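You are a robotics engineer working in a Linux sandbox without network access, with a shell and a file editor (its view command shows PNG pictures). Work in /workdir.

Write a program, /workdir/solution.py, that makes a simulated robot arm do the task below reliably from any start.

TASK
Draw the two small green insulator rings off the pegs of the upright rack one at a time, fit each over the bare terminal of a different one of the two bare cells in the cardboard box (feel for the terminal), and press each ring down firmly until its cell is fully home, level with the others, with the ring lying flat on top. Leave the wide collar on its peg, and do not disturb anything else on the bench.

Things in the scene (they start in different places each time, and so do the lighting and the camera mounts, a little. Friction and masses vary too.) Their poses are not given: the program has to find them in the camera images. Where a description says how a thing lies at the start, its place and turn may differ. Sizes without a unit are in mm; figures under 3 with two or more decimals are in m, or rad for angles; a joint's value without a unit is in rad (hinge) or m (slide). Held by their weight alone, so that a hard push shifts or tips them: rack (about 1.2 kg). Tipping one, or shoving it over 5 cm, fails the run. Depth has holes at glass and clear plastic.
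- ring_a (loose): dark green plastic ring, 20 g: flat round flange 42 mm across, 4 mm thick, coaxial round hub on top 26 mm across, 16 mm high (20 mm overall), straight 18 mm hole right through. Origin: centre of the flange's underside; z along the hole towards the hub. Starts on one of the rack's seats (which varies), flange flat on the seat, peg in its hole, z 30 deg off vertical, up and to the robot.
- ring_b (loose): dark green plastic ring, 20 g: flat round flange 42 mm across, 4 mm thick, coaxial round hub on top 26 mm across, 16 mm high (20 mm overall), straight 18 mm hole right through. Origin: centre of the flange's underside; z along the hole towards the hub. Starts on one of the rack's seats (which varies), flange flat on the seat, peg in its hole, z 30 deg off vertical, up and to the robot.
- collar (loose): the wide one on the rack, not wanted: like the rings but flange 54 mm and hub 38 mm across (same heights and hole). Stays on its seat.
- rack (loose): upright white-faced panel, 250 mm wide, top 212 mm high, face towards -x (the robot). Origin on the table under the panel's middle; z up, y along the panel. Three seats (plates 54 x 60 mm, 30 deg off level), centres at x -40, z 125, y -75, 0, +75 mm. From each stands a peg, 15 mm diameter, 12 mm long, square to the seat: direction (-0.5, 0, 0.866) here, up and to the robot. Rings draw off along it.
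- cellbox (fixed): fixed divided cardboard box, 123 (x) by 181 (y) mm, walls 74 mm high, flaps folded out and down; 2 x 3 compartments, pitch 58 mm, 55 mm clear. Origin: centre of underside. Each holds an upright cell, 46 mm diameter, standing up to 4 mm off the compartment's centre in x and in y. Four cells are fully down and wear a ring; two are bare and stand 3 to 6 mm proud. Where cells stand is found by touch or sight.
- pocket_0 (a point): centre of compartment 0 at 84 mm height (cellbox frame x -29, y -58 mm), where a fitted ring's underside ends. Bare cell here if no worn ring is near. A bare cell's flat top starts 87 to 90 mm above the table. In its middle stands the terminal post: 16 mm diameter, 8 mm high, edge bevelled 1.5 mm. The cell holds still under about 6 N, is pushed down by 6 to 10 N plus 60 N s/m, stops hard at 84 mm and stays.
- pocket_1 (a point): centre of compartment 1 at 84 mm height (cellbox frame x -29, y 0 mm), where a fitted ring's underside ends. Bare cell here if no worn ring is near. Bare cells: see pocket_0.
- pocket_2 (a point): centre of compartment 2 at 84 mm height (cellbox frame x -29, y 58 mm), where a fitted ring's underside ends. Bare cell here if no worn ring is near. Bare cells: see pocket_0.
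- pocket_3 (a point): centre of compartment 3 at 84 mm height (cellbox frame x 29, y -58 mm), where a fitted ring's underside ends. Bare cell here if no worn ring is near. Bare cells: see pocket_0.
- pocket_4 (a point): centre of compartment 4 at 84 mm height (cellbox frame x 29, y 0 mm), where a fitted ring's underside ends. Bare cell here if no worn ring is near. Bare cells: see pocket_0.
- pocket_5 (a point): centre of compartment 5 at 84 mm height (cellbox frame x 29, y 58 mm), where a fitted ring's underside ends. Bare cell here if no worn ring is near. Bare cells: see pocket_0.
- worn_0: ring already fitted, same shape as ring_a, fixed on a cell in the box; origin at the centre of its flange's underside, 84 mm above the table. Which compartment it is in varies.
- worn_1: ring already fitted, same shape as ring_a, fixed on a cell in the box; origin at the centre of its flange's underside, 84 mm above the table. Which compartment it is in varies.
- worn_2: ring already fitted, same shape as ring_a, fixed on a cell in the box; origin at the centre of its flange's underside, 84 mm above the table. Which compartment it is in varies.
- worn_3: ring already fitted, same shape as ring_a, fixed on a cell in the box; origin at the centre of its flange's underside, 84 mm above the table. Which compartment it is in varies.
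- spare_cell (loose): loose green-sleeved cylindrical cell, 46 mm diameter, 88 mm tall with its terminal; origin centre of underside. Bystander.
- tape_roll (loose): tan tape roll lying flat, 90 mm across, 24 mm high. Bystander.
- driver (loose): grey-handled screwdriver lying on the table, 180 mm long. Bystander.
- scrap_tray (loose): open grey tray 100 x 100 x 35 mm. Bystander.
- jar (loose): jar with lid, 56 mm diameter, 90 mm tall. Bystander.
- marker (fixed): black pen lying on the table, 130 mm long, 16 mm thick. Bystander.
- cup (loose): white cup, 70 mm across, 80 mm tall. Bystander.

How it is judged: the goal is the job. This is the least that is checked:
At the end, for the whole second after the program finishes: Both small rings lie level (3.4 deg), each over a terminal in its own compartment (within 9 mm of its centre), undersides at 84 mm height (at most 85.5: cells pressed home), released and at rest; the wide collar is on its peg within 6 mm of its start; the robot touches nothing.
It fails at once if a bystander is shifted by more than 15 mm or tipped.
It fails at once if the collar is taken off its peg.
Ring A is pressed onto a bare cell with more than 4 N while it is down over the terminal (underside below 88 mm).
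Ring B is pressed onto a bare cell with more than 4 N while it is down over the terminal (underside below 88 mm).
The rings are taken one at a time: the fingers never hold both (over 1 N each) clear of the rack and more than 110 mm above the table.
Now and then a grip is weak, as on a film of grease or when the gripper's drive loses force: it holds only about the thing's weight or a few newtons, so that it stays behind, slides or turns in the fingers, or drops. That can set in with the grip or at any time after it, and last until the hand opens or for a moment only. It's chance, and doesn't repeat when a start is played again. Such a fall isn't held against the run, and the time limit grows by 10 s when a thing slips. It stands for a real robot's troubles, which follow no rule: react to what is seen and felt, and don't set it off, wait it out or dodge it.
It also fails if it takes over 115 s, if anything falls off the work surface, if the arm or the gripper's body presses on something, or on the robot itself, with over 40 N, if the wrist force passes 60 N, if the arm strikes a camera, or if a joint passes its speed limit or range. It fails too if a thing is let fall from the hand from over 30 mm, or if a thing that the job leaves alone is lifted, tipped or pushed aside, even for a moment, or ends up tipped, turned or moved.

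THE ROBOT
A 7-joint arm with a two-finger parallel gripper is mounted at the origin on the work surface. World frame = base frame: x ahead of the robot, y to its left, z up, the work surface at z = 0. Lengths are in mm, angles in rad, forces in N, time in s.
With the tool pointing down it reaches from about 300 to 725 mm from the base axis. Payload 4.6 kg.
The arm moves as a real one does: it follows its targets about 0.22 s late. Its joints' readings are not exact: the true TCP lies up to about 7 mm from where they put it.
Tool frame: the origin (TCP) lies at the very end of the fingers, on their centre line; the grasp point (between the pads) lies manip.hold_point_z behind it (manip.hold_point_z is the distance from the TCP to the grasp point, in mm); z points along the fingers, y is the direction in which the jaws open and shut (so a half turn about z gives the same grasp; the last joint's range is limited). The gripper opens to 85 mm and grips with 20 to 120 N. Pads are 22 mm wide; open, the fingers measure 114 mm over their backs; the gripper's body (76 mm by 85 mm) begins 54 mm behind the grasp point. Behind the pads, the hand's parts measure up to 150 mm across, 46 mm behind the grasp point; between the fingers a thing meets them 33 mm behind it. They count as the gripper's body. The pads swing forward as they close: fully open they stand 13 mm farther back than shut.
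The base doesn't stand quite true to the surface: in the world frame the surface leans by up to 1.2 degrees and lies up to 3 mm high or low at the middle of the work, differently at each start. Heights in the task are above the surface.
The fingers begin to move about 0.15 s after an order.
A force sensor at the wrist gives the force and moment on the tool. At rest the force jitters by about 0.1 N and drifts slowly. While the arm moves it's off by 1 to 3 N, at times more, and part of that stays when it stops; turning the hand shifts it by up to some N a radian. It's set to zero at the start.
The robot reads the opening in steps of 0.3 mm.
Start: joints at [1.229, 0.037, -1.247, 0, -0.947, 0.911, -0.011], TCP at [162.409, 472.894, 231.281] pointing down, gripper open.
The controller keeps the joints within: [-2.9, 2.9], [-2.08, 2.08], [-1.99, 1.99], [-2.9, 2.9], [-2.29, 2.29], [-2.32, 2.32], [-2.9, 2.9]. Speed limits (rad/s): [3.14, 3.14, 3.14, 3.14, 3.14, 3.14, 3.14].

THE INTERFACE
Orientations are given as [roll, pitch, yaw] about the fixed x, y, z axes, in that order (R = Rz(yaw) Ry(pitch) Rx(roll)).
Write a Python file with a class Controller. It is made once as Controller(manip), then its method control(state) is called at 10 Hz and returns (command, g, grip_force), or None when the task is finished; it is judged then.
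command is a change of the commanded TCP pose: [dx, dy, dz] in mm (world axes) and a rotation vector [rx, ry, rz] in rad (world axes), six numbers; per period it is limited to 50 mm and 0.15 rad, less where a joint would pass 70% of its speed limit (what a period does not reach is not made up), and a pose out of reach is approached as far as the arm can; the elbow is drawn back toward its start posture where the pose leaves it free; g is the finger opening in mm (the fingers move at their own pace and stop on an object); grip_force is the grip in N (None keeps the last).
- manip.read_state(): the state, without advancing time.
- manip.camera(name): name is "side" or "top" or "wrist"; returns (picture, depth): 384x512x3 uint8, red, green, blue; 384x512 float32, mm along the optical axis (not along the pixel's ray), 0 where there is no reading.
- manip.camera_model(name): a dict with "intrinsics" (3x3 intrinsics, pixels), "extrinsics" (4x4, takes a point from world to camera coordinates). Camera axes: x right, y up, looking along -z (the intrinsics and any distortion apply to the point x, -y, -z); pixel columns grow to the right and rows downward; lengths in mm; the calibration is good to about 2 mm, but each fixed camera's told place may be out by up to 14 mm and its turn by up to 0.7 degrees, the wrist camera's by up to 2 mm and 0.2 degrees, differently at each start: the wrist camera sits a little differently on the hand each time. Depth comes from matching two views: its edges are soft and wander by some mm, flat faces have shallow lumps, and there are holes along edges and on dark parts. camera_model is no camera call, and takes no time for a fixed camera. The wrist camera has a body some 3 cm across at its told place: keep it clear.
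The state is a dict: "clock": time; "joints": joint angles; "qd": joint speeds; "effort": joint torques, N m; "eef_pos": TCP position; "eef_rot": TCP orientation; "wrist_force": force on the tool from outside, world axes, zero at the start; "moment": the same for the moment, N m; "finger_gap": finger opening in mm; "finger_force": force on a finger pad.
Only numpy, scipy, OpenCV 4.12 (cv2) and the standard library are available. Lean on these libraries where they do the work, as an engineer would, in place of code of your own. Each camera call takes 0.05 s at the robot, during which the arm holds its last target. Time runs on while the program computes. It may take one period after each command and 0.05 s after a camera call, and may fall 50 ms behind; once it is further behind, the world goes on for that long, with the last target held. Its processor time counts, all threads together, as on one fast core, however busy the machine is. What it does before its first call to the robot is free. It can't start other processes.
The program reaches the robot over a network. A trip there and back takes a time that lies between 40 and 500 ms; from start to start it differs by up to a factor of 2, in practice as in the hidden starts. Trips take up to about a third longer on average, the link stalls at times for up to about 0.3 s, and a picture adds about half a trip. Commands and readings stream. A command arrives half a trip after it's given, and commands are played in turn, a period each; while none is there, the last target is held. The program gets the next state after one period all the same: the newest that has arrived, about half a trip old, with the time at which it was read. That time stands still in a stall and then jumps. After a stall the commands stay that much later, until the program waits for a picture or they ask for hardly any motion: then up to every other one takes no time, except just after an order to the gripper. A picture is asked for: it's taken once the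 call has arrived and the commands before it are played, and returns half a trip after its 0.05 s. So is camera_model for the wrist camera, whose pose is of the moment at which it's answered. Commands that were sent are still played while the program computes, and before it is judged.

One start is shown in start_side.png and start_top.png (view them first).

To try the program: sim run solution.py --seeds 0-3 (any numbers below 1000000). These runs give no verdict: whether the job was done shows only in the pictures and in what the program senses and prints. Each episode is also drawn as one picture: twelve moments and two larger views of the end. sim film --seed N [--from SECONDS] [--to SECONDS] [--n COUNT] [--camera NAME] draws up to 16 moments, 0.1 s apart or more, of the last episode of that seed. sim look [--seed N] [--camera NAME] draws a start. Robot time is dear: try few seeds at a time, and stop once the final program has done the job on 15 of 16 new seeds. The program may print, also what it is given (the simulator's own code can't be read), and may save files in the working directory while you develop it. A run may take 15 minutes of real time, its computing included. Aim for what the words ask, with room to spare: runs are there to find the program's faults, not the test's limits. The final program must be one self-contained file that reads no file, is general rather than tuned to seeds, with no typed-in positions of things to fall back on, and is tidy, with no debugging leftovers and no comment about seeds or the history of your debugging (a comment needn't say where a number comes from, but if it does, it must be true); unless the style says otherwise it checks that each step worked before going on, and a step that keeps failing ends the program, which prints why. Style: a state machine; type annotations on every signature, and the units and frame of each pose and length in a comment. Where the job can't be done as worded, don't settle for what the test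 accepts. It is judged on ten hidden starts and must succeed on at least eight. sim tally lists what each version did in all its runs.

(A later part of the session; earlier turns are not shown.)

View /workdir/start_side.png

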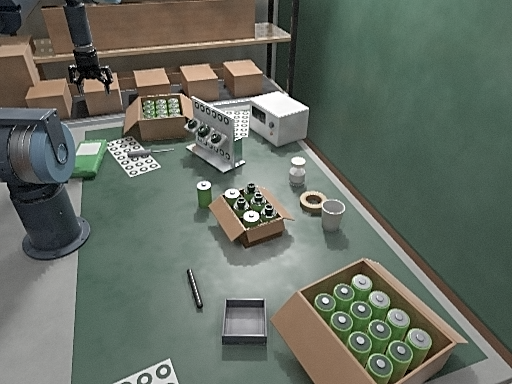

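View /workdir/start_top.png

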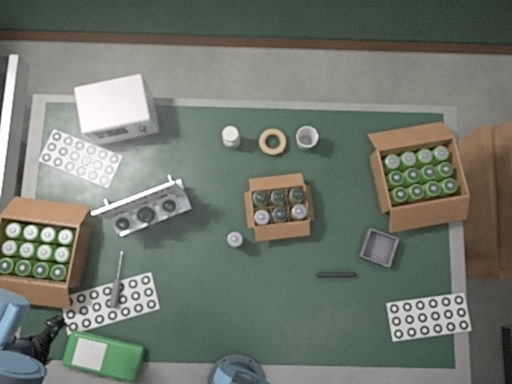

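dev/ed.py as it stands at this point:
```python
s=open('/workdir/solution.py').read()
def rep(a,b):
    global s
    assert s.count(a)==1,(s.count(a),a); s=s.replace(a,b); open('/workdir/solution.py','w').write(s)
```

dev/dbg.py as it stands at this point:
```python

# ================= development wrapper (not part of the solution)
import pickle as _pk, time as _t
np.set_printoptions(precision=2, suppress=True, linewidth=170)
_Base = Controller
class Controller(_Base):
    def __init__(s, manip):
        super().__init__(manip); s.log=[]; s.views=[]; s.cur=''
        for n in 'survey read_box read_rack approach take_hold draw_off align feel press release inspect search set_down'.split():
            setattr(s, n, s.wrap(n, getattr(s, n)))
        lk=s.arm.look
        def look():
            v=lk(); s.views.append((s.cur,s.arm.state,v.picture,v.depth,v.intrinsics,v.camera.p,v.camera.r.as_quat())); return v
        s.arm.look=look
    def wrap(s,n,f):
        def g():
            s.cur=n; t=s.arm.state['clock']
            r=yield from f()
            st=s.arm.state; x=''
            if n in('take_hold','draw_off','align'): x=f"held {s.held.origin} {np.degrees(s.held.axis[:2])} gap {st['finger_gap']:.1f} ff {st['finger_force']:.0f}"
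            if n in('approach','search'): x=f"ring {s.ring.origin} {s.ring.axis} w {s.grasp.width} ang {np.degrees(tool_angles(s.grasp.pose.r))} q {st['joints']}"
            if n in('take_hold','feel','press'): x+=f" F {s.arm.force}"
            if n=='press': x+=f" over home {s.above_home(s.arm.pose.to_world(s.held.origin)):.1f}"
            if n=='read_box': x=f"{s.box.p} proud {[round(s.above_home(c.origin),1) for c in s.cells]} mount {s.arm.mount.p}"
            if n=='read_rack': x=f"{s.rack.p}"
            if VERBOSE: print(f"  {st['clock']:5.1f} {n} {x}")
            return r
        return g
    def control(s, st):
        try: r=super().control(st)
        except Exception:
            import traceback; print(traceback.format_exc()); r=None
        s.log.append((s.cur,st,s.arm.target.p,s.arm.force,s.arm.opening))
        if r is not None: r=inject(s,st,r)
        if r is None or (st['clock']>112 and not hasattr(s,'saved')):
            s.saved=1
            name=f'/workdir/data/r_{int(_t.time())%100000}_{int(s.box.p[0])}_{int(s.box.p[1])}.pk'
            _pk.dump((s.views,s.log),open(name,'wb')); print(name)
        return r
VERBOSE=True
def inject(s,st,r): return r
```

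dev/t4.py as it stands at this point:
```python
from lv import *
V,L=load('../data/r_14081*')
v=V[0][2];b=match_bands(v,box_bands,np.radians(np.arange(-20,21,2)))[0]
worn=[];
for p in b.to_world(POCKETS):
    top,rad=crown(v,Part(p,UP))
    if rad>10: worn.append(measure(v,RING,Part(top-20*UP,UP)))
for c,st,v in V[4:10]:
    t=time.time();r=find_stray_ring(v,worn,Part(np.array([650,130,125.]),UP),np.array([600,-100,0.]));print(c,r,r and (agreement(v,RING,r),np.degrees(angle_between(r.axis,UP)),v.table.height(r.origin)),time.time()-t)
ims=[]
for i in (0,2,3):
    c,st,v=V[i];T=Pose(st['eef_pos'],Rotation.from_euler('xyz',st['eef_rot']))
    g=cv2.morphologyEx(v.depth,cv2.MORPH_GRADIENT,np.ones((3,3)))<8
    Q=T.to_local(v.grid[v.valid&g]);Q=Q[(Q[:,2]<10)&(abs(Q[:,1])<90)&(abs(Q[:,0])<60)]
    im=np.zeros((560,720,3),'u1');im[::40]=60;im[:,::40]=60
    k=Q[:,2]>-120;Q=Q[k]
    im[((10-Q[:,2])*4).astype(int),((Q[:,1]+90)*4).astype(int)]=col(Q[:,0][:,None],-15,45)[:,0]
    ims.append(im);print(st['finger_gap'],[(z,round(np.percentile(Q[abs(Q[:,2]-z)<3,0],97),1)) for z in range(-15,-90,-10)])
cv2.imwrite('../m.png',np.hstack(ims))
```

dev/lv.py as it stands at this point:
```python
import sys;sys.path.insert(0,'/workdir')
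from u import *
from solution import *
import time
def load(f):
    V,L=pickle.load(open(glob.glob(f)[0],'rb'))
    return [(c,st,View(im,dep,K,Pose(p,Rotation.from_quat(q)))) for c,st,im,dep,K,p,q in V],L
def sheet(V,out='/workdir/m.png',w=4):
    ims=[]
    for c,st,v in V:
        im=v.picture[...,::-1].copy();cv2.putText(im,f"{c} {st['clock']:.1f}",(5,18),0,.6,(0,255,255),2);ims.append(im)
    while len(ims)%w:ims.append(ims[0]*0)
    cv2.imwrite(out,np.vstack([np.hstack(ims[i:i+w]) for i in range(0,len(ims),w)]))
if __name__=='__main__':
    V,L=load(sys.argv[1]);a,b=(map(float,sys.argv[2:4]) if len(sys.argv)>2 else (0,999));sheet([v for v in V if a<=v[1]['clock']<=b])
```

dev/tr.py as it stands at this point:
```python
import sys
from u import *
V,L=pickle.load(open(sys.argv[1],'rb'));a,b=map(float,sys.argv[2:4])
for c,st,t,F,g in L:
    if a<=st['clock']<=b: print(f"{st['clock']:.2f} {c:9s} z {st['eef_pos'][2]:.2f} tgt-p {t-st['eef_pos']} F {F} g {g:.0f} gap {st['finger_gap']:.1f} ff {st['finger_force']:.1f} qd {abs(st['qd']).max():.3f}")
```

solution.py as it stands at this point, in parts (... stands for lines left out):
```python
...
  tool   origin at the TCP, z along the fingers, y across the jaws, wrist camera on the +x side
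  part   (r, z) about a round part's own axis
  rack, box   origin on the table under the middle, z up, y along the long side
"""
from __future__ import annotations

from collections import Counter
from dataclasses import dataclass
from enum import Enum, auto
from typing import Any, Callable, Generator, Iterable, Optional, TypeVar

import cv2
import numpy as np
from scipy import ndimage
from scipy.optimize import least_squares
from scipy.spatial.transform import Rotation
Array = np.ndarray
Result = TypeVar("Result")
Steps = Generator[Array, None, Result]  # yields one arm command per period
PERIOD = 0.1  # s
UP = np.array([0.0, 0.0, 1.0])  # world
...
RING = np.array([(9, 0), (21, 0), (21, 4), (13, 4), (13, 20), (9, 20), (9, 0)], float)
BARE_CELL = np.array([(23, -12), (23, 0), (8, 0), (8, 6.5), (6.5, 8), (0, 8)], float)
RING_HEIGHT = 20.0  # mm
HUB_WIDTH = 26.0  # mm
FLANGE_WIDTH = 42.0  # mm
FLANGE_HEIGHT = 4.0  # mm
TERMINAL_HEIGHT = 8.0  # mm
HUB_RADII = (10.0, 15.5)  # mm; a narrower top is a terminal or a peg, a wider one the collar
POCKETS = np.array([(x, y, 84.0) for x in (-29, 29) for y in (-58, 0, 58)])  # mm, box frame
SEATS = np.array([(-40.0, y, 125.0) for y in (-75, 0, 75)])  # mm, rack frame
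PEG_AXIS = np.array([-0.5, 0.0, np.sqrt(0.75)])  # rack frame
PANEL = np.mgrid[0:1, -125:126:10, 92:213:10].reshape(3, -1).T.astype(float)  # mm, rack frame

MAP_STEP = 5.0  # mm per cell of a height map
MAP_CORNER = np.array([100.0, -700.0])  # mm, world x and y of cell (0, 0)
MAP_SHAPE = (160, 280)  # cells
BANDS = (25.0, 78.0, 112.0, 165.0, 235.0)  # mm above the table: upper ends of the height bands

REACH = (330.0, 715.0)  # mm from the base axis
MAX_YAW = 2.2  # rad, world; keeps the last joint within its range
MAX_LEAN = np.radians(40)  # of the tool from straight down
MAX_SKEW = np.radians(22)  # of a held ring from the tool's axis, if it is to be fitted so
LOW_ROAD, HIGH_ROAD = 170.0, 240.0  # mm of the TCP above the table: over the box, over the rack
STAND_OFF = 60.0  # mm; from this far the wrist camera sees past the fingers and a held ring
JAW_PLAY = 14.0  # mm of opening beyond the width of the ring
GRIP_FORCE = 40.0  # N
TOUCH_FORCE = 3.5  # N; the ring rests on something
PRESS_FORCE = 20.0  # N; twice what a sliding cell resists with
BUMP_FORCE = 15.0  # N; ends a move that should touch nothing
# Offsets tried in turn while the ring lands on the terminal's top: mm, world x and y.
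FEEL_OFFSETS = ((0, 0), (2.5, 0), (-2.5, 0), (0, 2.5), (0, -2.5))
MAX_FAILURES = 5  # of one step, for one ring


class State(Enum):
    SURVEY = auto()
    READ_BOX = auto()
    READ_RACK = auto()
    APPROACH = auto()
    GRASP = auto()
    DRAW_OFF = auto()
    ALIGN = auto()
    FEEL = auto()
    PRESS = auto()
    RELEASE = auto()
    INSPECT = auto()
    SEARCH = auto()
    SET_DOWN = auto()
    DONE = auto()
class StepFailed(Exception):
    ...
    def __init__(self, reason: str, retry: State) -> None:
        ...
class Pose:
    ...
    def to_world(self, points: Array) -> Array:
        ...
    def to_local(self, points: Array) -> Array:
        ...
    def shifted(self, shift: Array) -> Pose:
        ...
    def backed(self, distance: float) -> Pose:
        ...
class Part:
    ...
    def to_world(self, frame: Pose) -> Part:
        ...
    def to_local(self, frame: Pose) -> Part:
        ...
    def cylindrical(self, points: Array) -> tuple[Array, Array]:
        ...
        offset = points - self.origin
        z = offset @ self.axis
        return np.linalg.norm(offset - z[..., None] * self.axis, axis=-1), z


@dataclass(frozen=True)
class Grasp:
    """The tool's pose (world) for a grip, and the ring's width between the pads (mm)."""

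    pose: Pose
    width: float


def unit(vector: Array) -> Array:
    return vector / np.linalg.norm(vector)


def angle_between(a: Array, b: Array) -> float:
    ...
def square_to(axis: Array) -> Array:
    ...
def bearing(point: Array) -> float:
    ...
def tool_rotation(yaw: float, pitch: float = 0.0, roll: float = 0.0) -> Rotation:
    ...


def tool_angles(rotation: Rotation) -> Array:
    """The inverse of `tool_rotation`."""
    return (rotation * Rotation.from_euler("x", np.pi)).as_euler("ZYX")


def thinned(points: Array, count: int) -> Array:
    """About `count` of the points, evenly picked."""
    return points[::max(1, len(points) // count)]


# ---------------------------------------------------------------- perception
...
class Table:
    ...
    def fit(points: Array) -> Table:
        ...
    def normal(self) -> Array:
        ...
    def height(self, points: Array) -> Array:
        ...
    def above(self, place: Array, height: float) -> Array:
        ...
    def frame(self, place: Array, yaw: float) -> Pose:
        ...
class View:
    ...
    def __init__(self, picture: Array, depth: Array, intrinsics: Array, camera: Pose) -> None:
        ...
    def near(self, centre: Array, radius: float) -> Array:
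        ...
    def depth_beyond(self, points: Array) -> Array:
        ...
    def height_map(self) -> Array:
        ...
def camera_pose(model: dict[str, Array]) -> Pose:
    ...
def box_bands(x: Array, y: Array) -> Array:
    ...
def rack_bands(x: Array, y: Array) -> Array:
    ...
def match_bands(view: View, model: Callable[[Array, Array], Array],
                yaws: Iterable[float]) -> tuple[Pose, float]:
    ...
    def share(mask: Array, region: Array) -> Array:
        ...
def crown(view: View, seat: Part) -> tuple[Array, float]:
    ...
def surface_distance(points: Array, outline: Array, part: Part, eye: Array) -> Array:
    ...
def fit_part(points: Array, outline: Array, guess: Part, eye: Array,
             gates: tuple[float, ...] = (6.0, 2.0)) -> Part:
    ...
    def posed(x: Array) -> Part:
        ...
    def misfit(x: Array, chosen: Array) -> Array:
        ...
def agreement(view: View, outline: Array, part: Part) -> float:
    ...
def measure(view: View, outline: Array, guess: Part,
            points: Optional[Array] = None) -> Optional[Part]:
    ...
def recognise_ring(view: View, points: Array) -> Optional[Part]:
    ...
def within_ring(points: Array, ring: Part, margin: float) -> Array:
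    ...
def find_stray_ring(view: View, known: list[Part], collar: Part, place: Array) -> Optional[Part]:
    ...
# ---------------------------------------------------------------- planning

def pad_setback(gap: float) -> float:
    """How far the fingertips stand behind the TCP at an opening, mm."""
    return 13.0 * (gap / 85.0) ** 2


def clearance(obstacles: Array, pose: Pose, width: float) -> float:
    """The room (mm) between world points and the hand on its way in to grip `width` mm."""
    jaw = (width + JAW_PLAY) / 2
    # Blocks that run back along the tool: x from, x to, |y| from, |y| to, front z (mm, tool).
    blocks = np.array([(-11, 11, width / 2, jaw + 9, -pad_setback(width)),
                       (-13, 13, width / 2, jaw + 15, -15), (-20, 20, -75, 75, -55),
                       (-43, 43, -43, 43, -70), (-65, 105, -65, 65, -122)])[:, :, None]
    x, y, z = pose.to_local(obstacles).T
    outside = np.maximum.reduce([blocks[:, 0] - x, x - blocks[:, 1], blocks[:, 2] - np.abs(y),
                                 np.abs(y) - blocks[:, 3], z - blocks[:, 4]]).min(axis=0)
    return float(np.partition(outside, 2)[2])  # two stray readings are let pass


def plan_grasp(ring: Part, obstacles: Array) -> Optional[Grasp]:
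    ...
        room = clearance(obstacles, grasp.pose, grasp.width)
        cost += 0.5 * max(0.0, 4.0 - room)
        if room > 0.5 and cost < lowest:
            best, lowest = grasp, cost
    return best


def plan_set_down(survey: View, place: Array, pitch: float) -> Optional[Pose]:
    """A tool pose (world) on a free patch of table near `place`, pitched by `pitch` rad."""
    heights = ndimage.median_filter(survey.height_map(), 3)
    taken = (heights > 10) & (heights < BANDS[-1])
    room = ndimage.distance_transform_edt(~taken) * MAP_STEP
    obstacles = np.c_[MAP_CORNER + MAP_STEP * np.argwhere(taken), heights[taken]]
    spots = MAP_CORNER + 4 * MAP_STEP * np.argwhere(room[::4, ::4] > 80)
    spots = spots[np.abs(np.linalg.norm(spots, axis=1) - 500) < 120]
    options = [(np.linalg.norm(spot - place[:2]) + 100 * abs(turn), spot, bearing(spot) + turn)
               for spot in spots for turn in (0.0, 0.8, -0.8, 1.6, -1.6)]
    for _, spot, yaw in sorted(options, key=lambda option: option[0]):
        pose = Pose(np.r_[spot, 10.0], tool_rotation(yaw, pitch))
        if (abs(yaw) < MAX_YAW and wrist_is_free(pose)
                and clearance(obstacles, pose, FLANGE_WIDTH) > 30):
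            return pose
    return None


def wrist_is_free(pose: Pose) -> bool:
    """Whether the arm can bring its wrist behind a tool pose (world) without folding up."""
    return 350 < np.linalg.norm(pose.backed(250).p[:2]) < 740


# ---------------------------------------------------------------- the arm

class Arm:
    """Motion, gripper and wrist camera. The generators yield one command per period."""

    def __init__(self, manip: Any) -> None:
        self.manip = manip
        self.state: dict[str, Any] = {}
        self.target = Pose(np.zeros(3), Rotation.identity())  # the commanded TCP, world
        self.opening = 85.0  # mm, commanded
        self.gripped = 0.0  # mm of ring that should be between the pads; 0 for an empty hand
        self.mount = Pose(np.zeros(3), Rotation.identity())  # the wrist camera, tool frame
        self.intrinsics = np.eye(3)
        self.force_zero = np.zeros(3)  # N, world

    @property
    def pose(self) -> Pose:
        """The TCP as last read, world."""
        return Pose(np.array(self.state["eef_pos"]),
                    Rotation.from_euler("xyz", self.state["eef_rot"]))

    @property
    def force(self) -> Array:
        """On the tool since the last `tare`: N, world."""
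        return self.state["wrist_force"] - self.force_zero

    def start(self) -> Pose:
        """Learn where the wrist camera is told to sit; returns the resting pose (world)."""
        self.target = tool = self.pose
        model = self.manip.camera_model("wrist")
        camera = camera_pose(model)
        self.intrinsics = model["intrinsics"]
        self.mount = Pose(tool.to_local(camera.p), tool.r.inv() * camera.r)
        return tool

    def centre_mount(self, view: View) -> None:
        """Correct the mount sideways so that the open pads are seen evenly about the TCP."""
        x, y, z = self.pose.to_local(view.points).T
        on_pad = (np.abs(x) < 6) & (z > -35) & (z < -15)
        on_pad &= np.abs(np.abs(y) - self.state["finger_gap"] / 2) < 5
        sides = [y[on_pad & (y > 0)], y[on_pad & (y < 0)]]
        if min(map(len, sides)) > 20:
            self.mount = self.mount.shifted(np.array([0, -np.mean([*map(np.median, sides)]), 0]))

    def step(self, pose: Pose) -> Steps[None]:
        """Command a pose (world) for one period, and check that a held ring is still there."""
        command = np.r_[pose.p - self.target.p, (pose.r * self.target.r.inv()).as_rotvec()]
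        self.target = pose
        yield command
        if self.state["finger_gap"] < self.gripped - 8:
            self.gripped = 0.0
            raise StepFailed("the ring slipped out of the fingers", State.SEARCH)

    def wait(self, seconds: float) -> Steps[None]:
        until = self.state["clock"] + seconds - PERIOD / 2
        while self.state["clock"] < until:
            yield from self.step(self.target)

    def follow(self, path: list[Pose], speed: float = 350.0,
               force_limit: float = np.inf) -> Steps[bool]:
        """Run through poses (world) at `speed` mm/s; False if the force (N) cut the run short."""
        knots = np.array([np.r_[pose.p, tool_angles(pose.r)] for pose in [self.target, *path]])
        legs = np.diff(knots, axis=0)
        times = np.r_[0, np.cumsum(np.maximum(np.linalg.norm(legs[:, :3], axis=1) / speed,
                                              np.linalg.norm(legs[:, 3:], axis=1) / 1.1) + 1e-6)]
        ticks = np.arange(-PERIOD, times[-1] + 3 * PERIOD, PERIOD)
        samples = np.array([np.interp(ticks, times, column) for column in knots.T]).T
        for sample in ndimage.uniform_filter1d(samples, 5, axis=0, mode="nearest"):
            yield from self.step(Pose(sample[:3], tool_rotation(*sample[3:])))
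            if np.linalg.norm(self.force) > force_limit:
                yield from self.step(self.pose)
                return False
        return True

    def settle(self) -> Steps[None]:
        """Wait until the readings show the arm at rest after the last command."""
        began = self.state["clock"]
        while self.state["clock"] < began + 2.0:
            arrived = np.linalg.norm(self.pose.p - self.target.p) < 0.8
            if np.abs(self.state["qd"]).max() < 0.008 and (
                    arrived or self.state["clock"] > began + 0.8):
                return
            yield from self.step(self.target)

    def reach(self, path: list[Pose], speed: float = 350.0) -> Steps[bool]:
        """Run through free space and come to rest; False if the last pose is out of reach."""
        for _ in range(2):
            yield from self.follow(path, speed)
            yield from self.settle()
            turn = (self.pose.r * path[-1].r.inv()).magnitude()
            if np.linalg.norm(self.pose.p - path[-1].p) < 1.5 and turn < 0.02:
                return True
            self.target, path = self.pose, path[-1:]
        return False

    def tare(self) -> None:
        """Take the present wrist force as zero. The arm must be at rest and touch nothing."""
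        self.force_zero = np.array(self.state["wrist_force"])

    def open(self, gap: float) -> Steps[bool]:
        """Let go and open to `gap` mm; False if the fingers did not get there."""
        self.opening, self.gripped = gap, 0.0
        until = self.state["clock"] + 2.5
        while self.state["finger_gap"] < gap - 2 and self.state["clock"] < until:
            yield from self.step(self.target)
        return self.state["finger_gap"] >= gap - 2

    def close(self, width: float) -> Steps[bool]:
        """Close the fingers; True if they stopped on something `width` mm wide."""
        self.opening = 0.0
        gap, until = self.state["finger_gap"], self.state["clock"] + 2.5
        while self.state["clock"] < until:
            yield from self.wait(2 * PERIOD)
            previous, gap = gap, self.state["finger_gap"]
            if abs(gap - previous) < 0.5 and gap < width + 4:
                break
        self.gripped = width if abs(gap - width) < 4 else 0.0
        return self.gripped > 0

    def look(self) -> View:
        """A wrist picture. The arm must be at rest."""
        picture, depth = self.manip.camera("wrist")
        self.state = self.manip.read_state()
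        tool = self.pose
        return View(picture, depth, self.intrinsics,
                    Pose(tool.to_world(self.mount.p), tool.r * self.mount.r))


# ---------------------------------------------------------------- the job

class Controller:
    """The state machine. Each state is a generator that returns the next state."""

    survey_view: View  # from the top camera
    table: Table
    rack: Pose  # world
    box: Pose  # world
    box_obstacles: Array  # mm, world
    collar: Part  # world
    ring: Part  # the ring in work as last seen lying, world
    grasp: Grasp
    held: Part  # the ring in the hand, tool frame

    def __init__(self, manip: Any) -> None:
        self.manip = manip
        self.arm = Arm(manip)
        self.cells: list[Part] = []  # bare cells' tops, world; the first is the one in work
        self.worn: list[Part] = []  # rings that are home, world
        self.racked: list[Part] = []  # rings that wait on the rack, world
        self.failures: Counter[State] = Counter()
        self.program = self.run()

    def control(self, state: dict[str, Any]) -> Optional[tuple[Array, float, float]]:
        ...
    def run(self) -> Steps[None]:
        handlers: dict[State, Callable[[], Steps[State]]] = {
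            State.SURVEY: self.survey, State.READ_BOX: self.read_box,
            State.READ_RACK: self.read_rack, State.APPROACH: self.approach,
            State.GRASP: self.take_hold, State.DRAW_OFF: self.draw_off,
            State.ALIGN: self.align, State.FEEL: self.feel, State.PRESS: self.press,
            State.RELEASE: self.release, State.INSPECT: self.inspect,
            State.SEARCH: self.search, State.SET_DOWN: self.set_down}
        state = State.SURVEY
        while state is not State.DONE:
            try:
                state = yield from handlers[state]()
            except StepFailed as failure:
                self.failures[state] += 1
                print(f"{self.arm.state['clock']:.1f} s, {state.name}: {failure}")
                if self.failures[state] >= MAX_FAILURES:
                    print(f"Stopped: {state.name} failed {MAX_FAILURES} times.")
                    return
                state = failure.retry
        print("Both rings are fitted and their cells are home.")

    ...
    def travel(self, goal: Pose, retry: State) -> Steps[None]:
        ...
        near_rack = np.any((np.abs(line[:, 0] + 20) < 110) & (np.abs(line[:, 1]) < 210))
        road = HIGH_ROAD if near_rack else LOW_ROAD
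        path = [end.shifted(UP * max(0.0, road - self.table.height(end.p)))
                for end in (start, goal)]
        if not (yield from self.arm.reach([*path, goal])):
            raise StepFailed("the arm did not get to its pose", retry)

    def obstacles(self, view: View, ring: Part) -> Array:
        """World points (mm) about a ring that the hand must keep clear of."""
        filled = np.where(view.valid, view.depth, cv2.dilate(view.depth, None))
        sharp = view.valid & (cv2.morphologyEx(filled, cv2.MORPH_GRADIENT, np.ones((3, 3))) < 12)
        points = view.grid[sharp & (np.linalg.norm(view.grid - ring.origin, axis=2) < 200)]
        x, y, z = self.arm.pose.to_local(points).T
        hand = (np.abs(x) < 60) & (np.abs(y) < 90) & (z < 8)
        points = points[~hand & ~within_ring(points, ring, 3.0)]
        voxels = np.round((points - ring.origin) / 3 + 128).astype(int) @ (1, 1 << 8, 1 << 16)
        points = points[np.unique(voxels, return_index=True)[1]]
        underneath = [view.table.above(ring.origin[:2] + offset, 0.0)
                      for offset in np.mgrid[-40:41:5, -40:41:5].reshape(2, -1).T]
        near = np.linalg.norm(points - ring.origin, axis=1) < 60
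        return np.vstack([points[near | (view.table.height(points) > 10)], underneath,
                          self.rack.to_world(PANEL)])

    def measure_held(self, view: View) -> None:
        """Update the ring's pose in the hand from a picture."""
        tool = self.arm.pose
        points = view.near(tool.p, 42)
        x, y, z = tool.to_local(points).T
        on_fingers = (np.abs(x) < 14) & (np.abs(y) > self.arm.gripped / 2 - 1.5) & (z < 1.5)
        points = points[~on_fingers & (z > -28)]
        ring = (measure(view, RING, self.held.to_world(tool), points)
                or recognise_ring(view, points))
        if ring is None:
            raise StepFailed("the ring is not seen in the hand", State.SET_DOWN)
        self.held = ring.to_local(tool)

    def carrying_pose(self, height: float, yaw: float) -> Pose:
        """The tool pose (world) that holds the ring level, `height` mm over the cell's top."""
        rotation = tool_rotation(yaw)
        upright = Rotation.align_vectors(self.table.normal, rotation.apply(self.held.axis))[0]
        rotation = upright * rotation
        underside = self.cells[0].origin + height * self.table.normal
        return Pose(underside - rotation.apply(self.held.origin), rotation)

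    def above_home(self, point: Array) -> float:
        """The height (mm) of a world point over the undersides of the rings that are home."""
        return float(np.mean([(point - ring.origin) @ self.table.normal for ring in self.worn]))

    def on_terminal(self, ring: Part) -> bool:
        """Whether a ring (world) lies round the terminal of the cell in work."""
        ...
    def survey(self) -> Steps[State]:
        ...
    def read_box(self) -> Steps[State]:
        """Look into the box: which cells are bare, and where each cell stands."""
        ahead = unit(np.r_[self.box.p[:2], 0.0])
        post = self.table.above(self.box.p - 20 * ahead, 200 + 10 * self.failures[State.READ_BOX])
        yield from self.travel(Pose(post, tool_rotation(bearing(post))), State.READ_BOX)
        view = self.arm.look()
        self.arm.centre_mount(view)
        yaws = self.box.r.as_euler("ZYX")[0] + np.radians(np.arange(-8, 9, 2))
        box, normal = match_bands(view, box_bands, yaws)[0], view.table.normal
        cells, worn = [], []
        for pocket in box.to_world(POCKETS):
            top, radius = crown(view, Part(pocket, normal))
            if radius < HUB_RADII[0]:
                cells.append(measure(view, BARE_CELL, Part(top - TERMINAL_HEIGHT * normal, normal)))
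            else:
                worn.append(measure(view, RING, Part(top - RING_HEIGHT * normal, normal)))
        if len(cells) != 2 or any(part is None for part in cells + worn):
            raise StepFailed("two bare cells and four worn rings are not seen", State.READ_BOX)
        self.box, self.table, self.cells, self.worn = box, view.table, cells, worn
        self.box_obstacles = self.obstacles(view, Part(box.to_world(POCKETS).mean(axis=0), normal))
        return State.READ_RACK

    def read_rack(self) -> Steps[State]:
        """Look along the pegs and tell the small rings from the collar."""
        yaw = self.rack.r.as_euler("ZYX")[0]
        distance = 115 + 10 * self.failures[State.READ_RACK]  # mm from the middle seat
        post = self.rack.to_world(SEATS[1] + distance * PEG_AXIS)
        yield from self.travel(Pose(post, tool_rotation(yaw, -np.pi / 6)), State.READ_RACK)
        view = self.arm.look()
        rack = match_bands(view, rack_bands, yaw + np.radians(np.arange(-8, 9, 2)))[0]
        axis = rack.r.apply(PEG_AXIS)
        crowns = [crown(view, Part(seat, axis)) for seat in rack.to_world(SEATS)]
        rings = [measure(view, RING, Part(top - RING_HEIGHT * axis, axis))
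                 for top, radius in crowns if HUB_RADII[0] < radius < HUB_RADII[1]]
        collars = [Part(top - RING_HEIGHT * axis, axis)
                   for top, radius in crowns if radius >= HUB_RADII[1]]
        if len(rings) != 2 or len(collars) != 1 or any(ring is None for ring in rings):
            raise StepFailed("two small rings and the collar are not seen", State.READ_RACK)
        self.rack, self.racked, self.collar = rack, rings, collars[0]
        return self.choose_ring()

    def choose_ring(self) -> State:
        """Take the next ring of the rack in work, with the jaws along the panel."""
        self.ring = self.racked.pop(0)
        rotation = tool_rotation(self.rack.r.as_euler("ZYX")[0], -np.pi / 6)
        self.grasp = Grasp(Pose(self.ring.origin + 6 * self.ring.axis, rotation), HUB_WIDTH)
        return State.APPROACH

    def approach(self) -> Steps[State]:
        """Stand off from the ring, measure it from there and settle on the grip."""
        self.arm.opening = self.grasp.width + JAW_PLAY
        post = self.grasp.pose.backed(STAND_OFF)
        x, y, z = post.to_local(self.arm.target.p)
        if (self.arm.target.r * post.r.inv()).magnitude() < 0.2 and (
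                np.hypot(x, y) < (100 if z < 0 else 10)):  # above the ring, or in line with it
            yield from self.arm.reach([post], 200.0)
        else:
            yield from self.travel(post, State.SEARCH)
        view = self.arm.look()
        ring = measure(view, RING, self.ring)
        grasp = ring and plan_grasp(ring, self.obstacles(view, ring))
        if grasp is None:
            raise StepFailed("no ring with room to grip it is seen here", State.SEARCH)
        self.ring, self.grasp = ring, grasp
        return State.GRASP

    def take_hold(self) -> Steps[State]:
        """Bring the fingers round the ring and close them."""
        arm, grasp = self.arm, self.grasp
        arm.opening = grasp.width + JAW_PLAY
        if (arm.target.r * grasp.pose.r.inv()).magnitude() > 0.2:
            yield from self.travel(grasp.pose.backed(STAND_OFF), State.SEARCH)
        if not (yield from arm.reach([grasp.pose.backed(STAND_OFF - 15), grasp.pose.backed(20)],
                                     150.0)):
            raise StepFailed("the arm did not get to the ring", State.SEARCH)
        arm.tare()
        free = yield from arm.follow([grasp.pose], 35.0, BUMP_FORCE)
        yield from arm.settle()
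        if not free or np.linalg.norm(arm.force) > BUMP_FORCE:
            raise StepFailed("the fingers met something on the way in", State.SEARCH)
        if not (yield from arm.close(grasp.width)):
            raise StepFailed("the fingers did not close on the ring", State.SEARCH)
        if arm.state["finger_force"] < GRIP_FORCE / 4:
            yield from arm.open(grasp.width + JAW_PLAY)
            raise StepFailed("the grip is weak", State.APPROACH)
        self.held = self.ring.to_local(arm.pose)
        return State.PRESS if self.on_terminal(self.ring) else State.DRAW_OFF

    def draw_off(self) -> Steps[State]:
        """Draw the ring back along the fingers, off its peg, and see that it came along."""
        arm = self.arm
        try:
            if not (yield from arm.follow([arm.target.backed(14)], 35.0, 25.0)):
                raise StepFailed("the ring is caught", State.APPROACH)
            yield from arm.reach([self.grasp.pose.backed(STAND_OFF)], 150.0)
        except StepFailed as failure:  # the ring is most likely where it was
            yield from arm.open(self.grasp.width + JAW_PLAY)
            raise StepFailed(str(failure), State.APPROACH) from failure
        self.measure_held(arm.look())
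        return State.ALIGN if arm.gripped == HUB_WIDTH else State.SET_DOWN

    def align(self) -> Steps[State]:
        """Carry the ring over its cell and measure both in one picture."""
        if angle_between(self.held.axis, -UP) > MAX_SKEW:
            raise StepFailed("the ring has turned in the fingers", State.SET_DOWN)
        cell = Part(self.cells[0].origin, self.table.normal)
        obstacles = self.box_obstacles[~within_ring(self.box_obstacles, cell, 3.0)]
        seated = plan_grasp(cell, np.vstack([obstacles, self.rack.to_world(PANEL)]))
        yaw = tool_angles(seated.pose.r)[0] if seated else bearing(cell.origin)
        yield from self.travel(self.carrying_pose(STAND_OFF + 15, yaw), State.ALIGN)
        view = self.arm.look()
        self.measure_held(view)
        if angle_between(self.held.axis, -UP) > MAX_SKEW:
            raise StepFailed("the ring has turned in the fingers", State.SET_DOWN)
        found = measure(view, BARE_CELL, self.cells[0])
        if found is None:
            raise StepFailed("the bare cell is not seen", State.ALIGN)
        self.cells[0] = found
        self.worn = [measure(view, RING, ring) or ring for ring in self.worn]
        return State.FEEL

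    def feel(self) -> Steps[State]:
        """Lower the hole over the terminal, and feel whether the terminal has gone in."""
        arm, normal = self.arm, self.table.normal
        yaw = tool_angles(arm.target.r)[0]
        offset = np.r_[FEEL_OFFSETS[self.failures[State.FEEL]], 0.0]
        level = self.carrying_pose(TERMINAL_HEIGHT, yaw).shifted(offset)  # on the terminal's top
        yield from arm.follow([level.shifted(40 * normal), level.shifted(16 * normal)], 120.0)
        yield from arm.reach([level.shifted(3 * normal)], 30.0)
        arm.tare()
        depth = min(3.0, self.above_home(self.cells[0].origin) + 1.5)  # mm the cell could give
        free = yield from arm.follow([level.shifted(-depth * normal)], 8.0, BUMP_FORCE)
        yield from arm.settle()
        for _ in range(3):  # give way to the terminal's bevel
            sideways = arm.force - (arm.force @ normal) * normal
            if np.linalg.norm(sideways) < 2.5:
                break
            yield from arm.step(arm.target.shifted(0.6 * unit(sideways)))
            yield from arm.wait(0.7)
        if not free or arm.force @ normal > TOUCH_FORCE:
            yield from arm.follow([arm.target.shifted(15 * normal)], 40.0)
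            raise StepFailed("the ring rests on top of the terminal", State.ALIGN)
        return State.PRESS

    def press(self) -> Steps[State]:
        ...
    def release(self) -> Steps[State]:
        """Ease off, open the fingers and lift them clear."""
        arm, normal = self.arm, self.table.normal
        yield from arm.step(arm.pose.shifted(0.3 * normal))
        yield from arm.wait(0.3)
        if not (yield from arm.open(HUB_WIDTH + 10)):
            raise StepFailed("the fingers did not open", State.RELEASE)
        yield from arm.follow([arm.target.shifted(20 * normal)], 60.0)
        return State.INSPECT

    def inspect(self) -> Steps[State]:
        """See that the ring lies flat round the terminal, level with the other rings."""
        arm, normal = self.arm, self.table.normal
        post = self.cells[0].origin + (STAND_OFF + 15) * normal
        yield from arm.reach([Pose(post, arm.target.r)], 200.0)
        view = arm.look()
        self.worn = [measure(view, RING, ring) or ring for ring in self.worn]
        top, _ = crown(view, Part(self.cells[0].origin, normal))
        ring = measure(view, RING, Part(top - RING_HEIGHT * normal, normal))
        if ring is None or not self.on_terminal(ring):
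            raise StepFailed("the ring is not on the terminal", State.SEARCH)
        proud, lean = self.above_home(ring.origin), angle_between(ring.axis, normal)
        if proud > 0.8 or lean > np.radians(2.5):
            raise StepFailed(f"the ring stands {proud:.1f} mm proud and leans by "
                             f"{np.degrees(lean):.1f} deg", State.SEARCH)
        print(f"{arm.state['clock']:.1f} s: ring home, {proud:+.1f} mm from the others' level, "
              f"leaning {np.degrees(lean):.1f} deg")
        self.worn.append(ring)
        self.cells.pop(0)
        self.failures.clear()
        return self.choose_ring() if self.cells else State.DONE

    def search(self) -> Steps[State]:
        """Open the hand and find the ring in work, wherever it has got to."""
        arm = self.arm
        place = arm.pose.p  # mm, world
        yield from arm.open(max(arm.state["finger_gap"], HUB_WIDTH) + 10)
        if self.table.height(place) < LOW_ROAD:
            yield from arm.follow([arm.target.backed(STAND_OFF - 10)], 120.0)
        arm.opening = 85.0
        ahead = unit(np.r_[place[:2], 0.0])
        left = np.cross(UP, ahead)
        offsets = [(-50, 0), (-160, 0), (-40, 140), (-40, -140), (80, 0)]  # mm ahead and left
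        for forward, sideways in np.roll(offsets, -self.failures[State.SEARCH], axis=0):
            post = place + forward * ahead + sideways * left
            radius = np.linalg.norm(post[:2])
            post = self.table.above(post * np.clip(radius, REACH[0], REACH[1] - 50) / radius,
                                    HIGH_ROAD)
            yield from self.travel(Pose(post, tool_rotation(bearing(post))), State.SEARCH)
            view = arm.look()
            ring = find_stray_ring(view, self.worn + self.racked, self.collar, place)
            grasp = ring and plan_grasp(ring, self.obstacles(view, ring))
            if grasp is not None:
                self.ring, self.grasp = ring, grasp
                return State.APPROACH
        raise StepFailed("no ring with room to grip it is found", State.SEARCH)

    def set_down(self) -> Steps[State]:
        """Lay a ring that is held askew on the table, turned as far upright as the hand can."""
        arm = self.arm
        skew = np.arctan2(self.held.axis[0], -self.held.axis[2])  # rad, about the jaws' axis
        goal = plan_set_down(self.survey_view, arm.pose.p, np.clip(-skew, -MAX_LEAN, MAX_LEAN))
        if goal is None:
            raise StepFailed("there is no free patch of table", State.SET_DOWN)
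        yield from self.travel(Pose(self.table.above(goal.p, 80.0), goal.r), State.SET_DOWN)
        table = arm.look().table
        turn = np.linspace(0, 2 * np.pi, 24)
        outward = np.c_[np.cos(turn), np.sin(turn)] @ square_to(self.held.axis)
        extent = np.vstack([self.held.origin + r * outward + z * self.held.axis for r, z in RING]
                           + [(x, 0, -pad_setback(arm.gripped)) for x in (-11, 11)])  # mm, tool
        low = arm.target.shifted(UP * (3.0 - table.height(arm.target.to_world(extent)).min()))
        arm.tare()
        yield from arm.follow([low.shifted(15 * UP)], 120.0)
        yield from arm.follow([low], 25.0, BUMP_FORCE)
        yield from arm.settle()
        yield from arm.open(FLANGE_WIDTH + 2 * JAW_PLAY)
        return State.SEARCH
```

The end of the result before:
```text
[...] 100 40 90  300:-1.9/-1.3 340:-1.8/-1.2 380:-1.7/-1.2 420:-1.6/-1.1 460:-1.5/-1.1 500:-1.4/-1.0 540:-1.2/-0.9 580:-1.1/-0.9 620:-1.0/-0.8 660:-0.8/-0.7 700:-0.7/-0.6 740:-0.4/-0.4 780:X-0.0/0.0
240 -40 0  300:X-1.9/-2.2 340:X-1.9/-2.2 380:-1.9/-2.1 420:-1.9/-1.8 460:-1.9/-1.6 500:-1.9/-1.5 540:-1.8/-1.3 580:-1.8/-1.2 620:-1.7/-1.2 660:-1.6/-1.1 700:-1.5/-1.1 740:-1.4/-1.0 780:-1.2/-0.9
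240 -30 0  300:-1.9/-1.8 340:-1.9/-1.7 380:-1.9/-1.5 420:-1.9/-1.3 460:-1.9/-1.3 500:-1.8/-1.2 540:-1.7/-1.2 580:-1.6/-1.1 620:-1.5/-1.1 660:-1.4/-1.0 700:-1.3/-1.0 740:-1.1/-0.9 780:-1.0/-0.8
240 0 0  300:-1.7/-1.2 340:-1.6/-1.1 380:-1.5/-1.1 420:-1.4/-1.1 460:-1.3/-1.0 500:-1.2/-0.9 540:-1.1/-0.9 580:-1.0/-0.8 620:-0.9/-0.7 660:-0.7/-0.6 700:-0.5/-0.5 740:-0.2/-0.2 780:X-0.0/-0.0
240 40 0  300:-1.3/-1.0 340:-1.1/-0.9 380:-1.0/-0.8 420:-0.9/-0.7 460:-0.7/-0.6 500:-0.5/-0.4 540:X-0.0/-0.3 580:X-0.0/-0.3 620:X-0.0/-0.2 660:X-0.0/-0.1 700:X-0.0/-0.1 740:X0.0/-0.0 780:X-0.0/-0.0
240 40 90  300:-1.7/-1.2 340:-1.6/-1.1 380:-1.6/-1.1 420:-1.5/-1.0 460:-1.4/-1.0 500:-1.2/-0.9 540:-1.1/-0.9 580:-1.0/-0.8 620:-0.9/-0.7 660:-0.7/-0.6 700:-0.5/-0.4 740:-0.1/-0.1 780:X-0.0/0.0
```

```bash
cd /workdir/dev; python3 - <<'E'
import ed
from ed import rep
def between(a,b,new):
    s=ed.s;i=s.index(a);j=s.index(b,i);rep(s[i:j],new)
rep('''MAX_SKEW = np.radians(22)''','''MAX_SKEW = np.radians(33)''')
rep('''REACH = (330.0, 715.0)  # mm from the base axis
''','''REACH = (330.0, 665.0)  # mm from the base axis, for a TCP on the high road
SHOULDER = np.array([0.0, 0.0, 295.0])  # mm, world
WRIST_BACK = 368.0  # mm from the TCP to the wrist joint
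WRIST_REACH = (325.0, 785.0)  # mm from the shoulder
''')
rep('''JAW_PLAY = 14.0  # mm of opening beyond the width of the ring
''','')
rep('''    """The tool's pose (world) for a grip, and the ring's width between the pads (mm)."""

    pose: Pose
    width: float
''','''    """A grip: the tool's pose (world), the width gripped (mm), the opening to come in at (mm)."""

    pose: Pose
    width: float
    opening: float
''')
rep('''def thinned(''','''def voxels(points: Array, size: float) -> Array:
    """One of the points out of each cube of `size` mm."""
    keys = np.floor(points / size).astype(np.int64) @ (1, 1 << 16, 1 << 32)
    return points[np.unique(keys, return_index=True)[1]]


def thinned(''')
between('def clearance(','def plan_set_down','''def clearance(obstacles: Array, grasp: Grasp) -> float:
    """The room (mm) between world points and the hand on its way in along the fingers."""
    shut, wide, tips = grasp.width / 2, grasp.opening / 2, -pad_setback(grasp.width)
    # Blocks that run back along the tool: x from, x to, |y| from, |y| to, front z (mm, tool).
    # Pads and fingers are true to size; knuckles, body and camera have 8 mm to spare.
    blocks = np.array([(-11, 11, shut, wide + 7.5, tips), (-12, 12, shut, wide + 14, tips - 5),
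                       (-22, 22, -1, wide + 42, -35), (-28, 28, -1, 80, -52),
                       (-51, 51, -1, 51, -65), (-65, 110, -1, 65, -118)])[:, :, None]
    x, y, z = grasp.pose.to_local(obstacles).T
    outside = np.maximum.reduce([blocks[:, 0] - x, x - blocks[:, 1], z - blocks[:, 4],
                                 np.where(blocks[:, 2] > 0, blocks[:, 2] - np.abs(y), -np.inf),
                                 np.abs(y) - blocks[:, 3]]).min(axis=0)
    return float(np.partition(outside, 2)[2])  # two stray readings are let pass


def within_reach(pose: Pose) -> bool:
    """Whether the arm can take a tool pose (world) without folding up or stretching out."""
    span = np.linalg.norm(pose.backed(WRIST_BACK).p - SHOULDER)
    return WRIST_REACH[0] < span < WRIST_REACH[1] and abs(tool_angles(pose.r)[0]) < MAX_YAW


def best_grasp(options: list[tuple[float, Grasp]], obstacles: Array) -> Optional[Grasp]:
    """The cheapest of (cost, grasp) that the hand can come down to; lack of room costs extra."""
    best, lowest = None, np.inf
    for cost, grasp in sorted(options, key=lambda option: option[0]):
        if cost >= lowest:
            break
        post = grasp.pose.backed(STAND_OFF)
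        way_down = [grasp.pose, *(post.shifted(rise * UP) for rise in (30, 60, 100, 140))]
        if not (within_reach(way_down[0]) and within_reach(way_down[-1])):
            continue
        room = np.inf
        for pose in way_down:
            room = min(room, clearance(obstacles, replace(grasp, pose=pose)))
            if room < 0.5 or cost + 0.5 * max(0.0, 4.0 - room) >= lowest:
                break
        else:
            best, lowest = grasp, cost + 0.5 * max(0.0, 4.0 - room)
    return best


def grips(ring: Part, rotation: Rotation) -> list[tuple[float, Grasp]]:
    """The (cost, grasp) of each grip on a ring (world) for a tool with its jaws square to it."""
    sine, _, cosine = rotation.apply(ring.axis, inverse=True) * (1, 1, -1)
    skew = abs(np.arctan2(sine, cosine))  # rad
    # By the rim, the fingertips 6 mm past the flange's middle.
    holds = [(4.0, FLANGE_WIDTH, FLANGE_HEIGHT / 2, (0.0, 0.0, 6.0))]
    if skew < np.radians(72):  # by the hub, the pads' lowest corner 3 mm above the flange
        inset, depth = max(11 - 16 * abs(sine), 4.0), 4 * sine ** 2  # mm, hub's axis in the pad
        height = FLANGE_HEIGHT + 3 + inset * abs(sine) + depth * cosine
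        holds.append((2.0 * (skew > MAX_SKEW - 0.03), HUB_WIDTH, height,
                      (np.sign(sine) * (11 - inset), 0.0, depth)))
    options = []
    for cost, width, height, tips in holds:
        tcp = ring.origin + height * ring.axis + rotation.apply(tips + pad_setback(width) * UP)
        options += [(cost + 3 * skew + extra, Grasp(Pose(tcp, rotation), width, width + play))
                    for extra, play in ((0.0, 14.0), (0.6, 7.0))]
    return options


def plan_grasp(ring: Part, obstacles: Array, handy_yaw: float) -> Optional[Grasp]:
    """The best free grip on a ring (world): along its axis by the hub wherever that will do."""
    options = []
    level = np.cross(ring.axis, UP) if abs(ring.axis[2]) < 0.99 else (0.0, 1.0, 0.0)
    first = unit(np.cross(np.cross(ring.axis, level), ring.axis))
    turn = np.radians(np.arange(0, 360, 10))
    for across in np.c_[np.cos(turn), np.sin(turn)] @ [first, np.cross(ring.axis, first)]:
        for skew in np.radians(np.arange(-180, 180, 7.5)):
            along = np.sin(skew) * np.cross(across, ring.axis) - np.cos(skew) * ring.axis
            if -along[2] > np.cos(MAX_LEAN):
                rotation = Rotation.from_matrix(np.c_[np.cross(across, along), across, along])
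                yaw, _, roll = tool_angles(rotation)
                options += [(cost + abs(roll) + 0.3 * abs(yaw - handy_yaw), grasp)
                            for cost, grasp in grips(ring, rotation)]
    return best_grasp(options, obstacles)


''')
between('''        pose = Pose(np.r_[spot, 10.0]''','# ---------------------------------------------------------------- the arm','''        pose = Pose(np.r_[spot, 10.0], tool_rotation(yaw, pitch))
        if (within_reach(pose) and within_reach(pose.shifted(HIGH_ROAD * UP))
                and clearance(obstacles, Grasp(pose, 0.0, 70.0)) > 30):
            return pose
    return None


''')
rep("from dataclasses import dataclass\n","from dataclasses import dataclass, replace\n")
rep("    box_obstacles: Array  # mm, world\n","")
rep("    held: Part  # the ring in the hand, tool frame\n","    held: Part  # the ring in the hand, tool frame\n    lost_at: Array  # mm, world: where to look for the ring in work\n")
rep("        self.failures: Counter","        self.scenery = np.zeros((0, 3))  # mm, world: all that was seen standing on the table\n        self.failures: Counter")
rep('''                state = failure.retry
''','''                if state is not State.SEARCH:
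                    self.lost_at = self.arm.pose.p
                state = failure.retry
''')
between('    def obstacles(','    def measure_held','''    def look(self) -> tuple[View, Array]:
        """A wrist picture and its firm points (mm, world) off the hand, which join the scenery."""
        view = self.arm.look()
        filled = np.where(view.valid, view.depth, cv2.dilate(view.depth, None))
        firm = view.valid & (cv2.morphologyEx(filled, cv2.MORPH_GRADIENT, np.ones((3, 3))) < 12)
        points = voxels(view.grid[firm], 3.0)
        x, y, z = self.arm.pose.to_local(points).T
        points = points[(np.abs(x) > np.where(z < -60, 55, 30)) | (np.abs(y) > 85) | (z > 25)]
        self.scenery = voxels(np.vstack([points[view.table.height(points) > 10], self.scenery]), 7)
        return view, points

    def scenery_about(self, place: Array, spared: float) -> Array:
        """Remembered points (mm, world) within the hand's range of a place, but `spared` mm off."""
        points = np.vstack([self.scenery, self.rack.to_world(PANEL)])
        distance = np.linalg.norm(points - place, axis=1)
        return points[(distance > spared) & (distance < 280)]

    def find_grasp(self, view: View, points: Array, ring: Part, yaw: float) -> Optional[Grasp]:
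        """Plan a grip on a ring among a picture's points (mm, world) and the scenery."""
        near = (np.linalg.norm(points - ring.origin, axis=1) < 60) & ~within_ring(points, ring, 3)
        underneath = [view.table.above(ring.origin[:2] + offset, 0.0)
                      for offset in np.mgrid[-40:41:5, -40:41:5].reshape(2, -1).T]
        return plan_grasp(
            ring, np.vstack([points[near], underneath, self.scenery_about(ring.origin, 55)]), yaw)

''')
between('    def carrying_pose','    def above_home','''    def carrying_pose(self, height: float, rotation: Rotation) -> Pose:
        """The tool pose (world) near `rotation` with the ring level, `height` mm over its cell."""
        upright = Rotation.align_vectors(self.table.normal, rotation.apply(self.held.axis))[0]
        rotation = upright * rotation
        underside = self.cells[0].origin + height * self.table.normal
        return Pose(underside - rotation.apply(self.held.origin), rotation)

''')
rep('''        view = self.arm.look()
        self.arm.centre_mount''','''        view, _ = self.look()
        self.arm.centre_mount''')
rep('''        self.box_obstacles = self.obstacles(view, Part(box.to_world(POCKETS).mean(axis=0), normal))
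''','')
rep('''        view = self.arm.look()
        rack =''','''        view, _ = self.look()
        rack =''')
rep('''        self.grasp = Grasp(Pose(self.ring.origin + 6 * self.ring.axis, rotation), HUB_WIDTH)
''','''        self.grasp = min(grips(self.ring, rotation), key=lambda option: option[0])[1]
''')
rep("        self.arm.opening = self.grasp.width + JAW_PLAY\n","        self.arm.opening = self.grasp.opening\n")
rep('''        view = self.arm.look()
        ring = measure(view, RING, self.ring)
        grasp = ring and plan_grasp(ring, self.obstacles(view, ring))
''','''        view, points = self.look()
        ring = measure(view, RING, self.ring)
        grasp = ring and self.find_grasp(view, points, ring, tool_angles(post.r)[0])
''')
rep("        arm.opening = grasp.width + JAW_PLAY\n","        arm.opening = grasp.opening\n")
rep("arm.open(grasp.width + JAW_PLAY)","arm.open(grasp.opening)")
rep("arm.open(self.grasp.width + JAW_PLAY)","arm.open(self.grasp.opening)")
rep("arm.open(FLANGE_WIDTH + 2 * JAW_PLAY)\n","arm.open(arm.gripped + 20)\n        self.lost_at = arm.pose.p\n")
rep('''        """Draw the ring back along the fingers, off its peg, and see that it came along."""
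        arm = self.arm
        try:
            if not (yield from arm.follow([arm.target.backed(14)], 35.0, 25.0)):
                raise StepFailed("the ring is caught", State.APPROACH)
            yield from arm.reach([self.grasp.pose.backed(STAND_OFF)], 150.0)
''','''        """Draw the ring off its peg, or up from where it lies, and see that it came along."""
        arm = self.arm
        on_peg = np.linalg.norm(self.rack.to_world(SEATS) - self.ring.origin, axis=1).min() < 20
        clear = arm.target.shifted(15 * self.ring.axis) if on_peg else arm.target.backed(15)
        try:
            if not (yield from arm.follow([clear], 35.0, 25.0)):
                raise StepFailed("the ring is caught", State.APPROACH)
            yield from arm.reach([clear.backed(STAND_OFF - 15)], 150.0)
''')
rep("        return State.ALIGN if arm.gripped == HUB_WIDTH else State.SET_DOWN\n","        return State.ALIGN if self.fit_to_place() else State.SET_DOWN\n")
rep('''    def carrying_pose''','''    def fit_to_place(self) -> bool:
        """Whether the ring is held by its hub, straight enough to be put on a terminal."""
        return self.arm.gripped == HUB_WIDTH and angle_between(self.held.axis, -UP) < MAX_SKEW

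    def carrying_pose''')
between('''        if angle_between(self.held.axis, -UP) > MAX_SKEW:
            raise StepFailed("the ring has turned in the fingers", State.SET_DOWN)
        cell =''','        found = measure','''        cell = self.cells[0].origin
        seated = best_grasp(
            [(0.3 * abs(turn), Grasp(self.carrying_pose(0.0, tool_rotation(bearing(cell) + turn)),
                                     HUB_WIDTH, RELEASE_GAP))
             for turn in np.radians(np.arange(-120, 121, 15))], self.scenery_about(cell, 32))
        if seated is None:
            raise StepFailed("there is no room at the cell for this grip", State.SET_DOWN)
        yield from self.travel(seated.pose.backed(STAND_OFF + 15), State.ALIGN)
        view = self.arm.look()
        self.measure_held(view)
        if not self.fit_to_place():
            raise StepFailed("the ring has turned in the fingers", State.SET_DOWN)
''')
rep("GRIP_FORCE = 40.0  # N\n","RELEASE_GAP = 35.0  # mm of opening that frees the hub and spares the neighbouring rings\nGRIP_FORCE = 40.0  # N\n")
rep("arm.open(HUB_WIDTH + 10)","arm.open(RELEASE_GAP)")
rep('''        yaw = tool_angles(arm.target.r)[0]
        offset''','''        offset''')
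rep("level = self.carrying_pose(TERMINAL_HEIGHT, yaw).shifted(offset)  # on the terminal's top","level = self.carrying_pose(TERMINAL_HEIGHT, arm.target.r).shifted(offset)")
rep("((0, 0), (2.5, 0), (-2.5, 0), (0, 2.5), (0, -2.5))","((0, 0), (0, 0), (2.6, 0), (-1.3, 2.25), (-1.3, -2.25))")
rep('''        post = self.cells[0].origin + (STAND_OFF + 15) * normal
        yield from arm.reach([Pose(post, arm.target.r)], 200.0)
        view = arm.look()
''','''        yield from arm.reach([arm.target.backed(STAND_OFF - 10)], 200.0)
        view, _ = self.look()
''')
between('''        place = arm.pose.p  # mm, world''','''        raise StepFailed("no ring with room to grip it is found"''','''        yield from arm.open(max(arm.state["finger_gap"] + 4, RELEASE_GAP))
        if self.table.height(arm.target.p) < LOW_ROAD:
            yield from arm.follow([arm.target.backed(STAND_OFF - 10)], 150.0)
        for offset in np.roll(SEARCH_OFFSETS, -self.failures[State.SEARCH], axis=0):
            post = self.table.frame(self.lost_at, bearing(self.lost_at)).to_world(np.r_[offset, 0])
            radius = np.linalg.norm(post[:2])
            post = self.table.above(post * np.clip(radius, *REACH) / radius, HIGH_ROAD)
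            yield from self.travel(Pose(post, tool_rotation(bearing(post))), State.SEARCH)
            view, points = self.look()
            ring = find_stray_ring(view, self.worn + self.racked, self.collar, self.lost_at)
            if ring is not None:
                self.lost_at = ring.origin
                grasp = self.find_grasp(view, points, ring, bearing(ring.origin))
                if grasp is not None:
                    self.ring, self.grasp = ring, grasp
                    return State.APPROACH
''')
rep("MAX_FAILURES = 5","# Viewpoints about the place where a ring was lost: mm, away from the base and to the left.\nSEARCH_OFFSETS = ((-50, 0), (-40, 130), (-40, -130), (-160, 0), (80, 0))\nMAX_FAILURES = 5")
E
python3 - <<'E'
s=open('/workdir/dev/dbg.py').read()
s=s.replace("v.camera.r.as_quat())); return v","v.camera.r.as_quat())); s.flush(); return v")
s=s.replace("    def wrap(s","""    def flush(s):
        if not hasattr(s,'name'):
            s.name=f'/workdir/data/r_{int(_t.time())%100000}_{int(s.box.p[0])}_{int(s.box.p[1])}.pk'; print(s.name)
        with open(s.name,'ab') as f: _pk.dump((s.views,s.log),f)
        s.views=[];s.log=[]
    def wrap(s""")
i=s.index("        if r is None or (");j=s.index("        return r\nVERB")
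s=s[:i]+"        if r is None or len(s.log)>9 and hasattr(s,'name'): s.flush()\n"+s[j:]
s=s.replace("w {s.grasp.width}","w {s.grasp.width}/{s.grasp.opening}")
open('/workdir/dev/dbg.py','w').write(s)
s=open('/workdir/dev/u.py').read()+'''
def loadall(f):
    V,L=[],[]
    with open(glob.glob(f)[0],'rb') as h:
        while True:
            try:a,b=pickle.load(h)
            except EOFError:return V,L
            V+=a;L+=b
'''
open('/workdir/dev/u.py','w').write(s)
E
sed -i "s/V,L=pickle.load(open(glob.glob(f)\[0\],'rb'))/V,L=loadall(f)/" lv.py; sed -i "s/V,L=pickle.load(open(sys.argv\[1\],'rb'))/V,L=loadall(sys.argv[1])/" tr.py
cat > t5.py <<'E'
from lv import *
V,L=load('../data/r_14081*')
v=V[0][2];b=match_bands(v,box_bands,np.radians(np.arange(-20,21,2)))[0]
worn=[];
for p in b.to_world(POCKETS):
    top,rad=crown(v,Part(p,UP))
    if rad>10: worn.append(measure(v,RING,Part(top-20*UP,UP)))
C=Controller(None);C.rack=v.table.frame(np.array([680,210.]),.27)
for i,(c,st,v) in enumerate(V[:10]):
    if c=='draw_off':continue
    C.arm.state=st;C.arm.look=lambda:v;t=time.time();_,P=C.look();t1=time.time()-t
    if c=='approach': r=measure(v,RING,Part(np.array([628.58,202.46,126.66]),unit(np.array([-.5,-.14,.86]))))
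    elif c=='search': r=find_stray_ring(v,worn,Part(np.array([650,130,125.]),UP),np.array([600,-100,0.]))
    else: continue
    if r is None: continue
    t=time.time();g=C.find_grasp(v,P,r,bearing(r.origin));print(c,len(C.scenery),round(t1,3),round(time.time()-t,2),g and (g.width,g.opening,np.degrees(tool_angles(g.pose.r)),r.to_local(g.pose)))
E
python3 t5.py
```

```text
approach 4714 0.014 0.07 (26.0, 40.0, array([ 15.544, -31.038,   0.   ]), Part(origin=array([-0.   , -0.   ,  5.784]), axis=array([ 0., -0., -1.])))
search 5364 0.016 0.08 None
search 6551 0.016 0.08 None
search 8067 0.016 0.08 None
```

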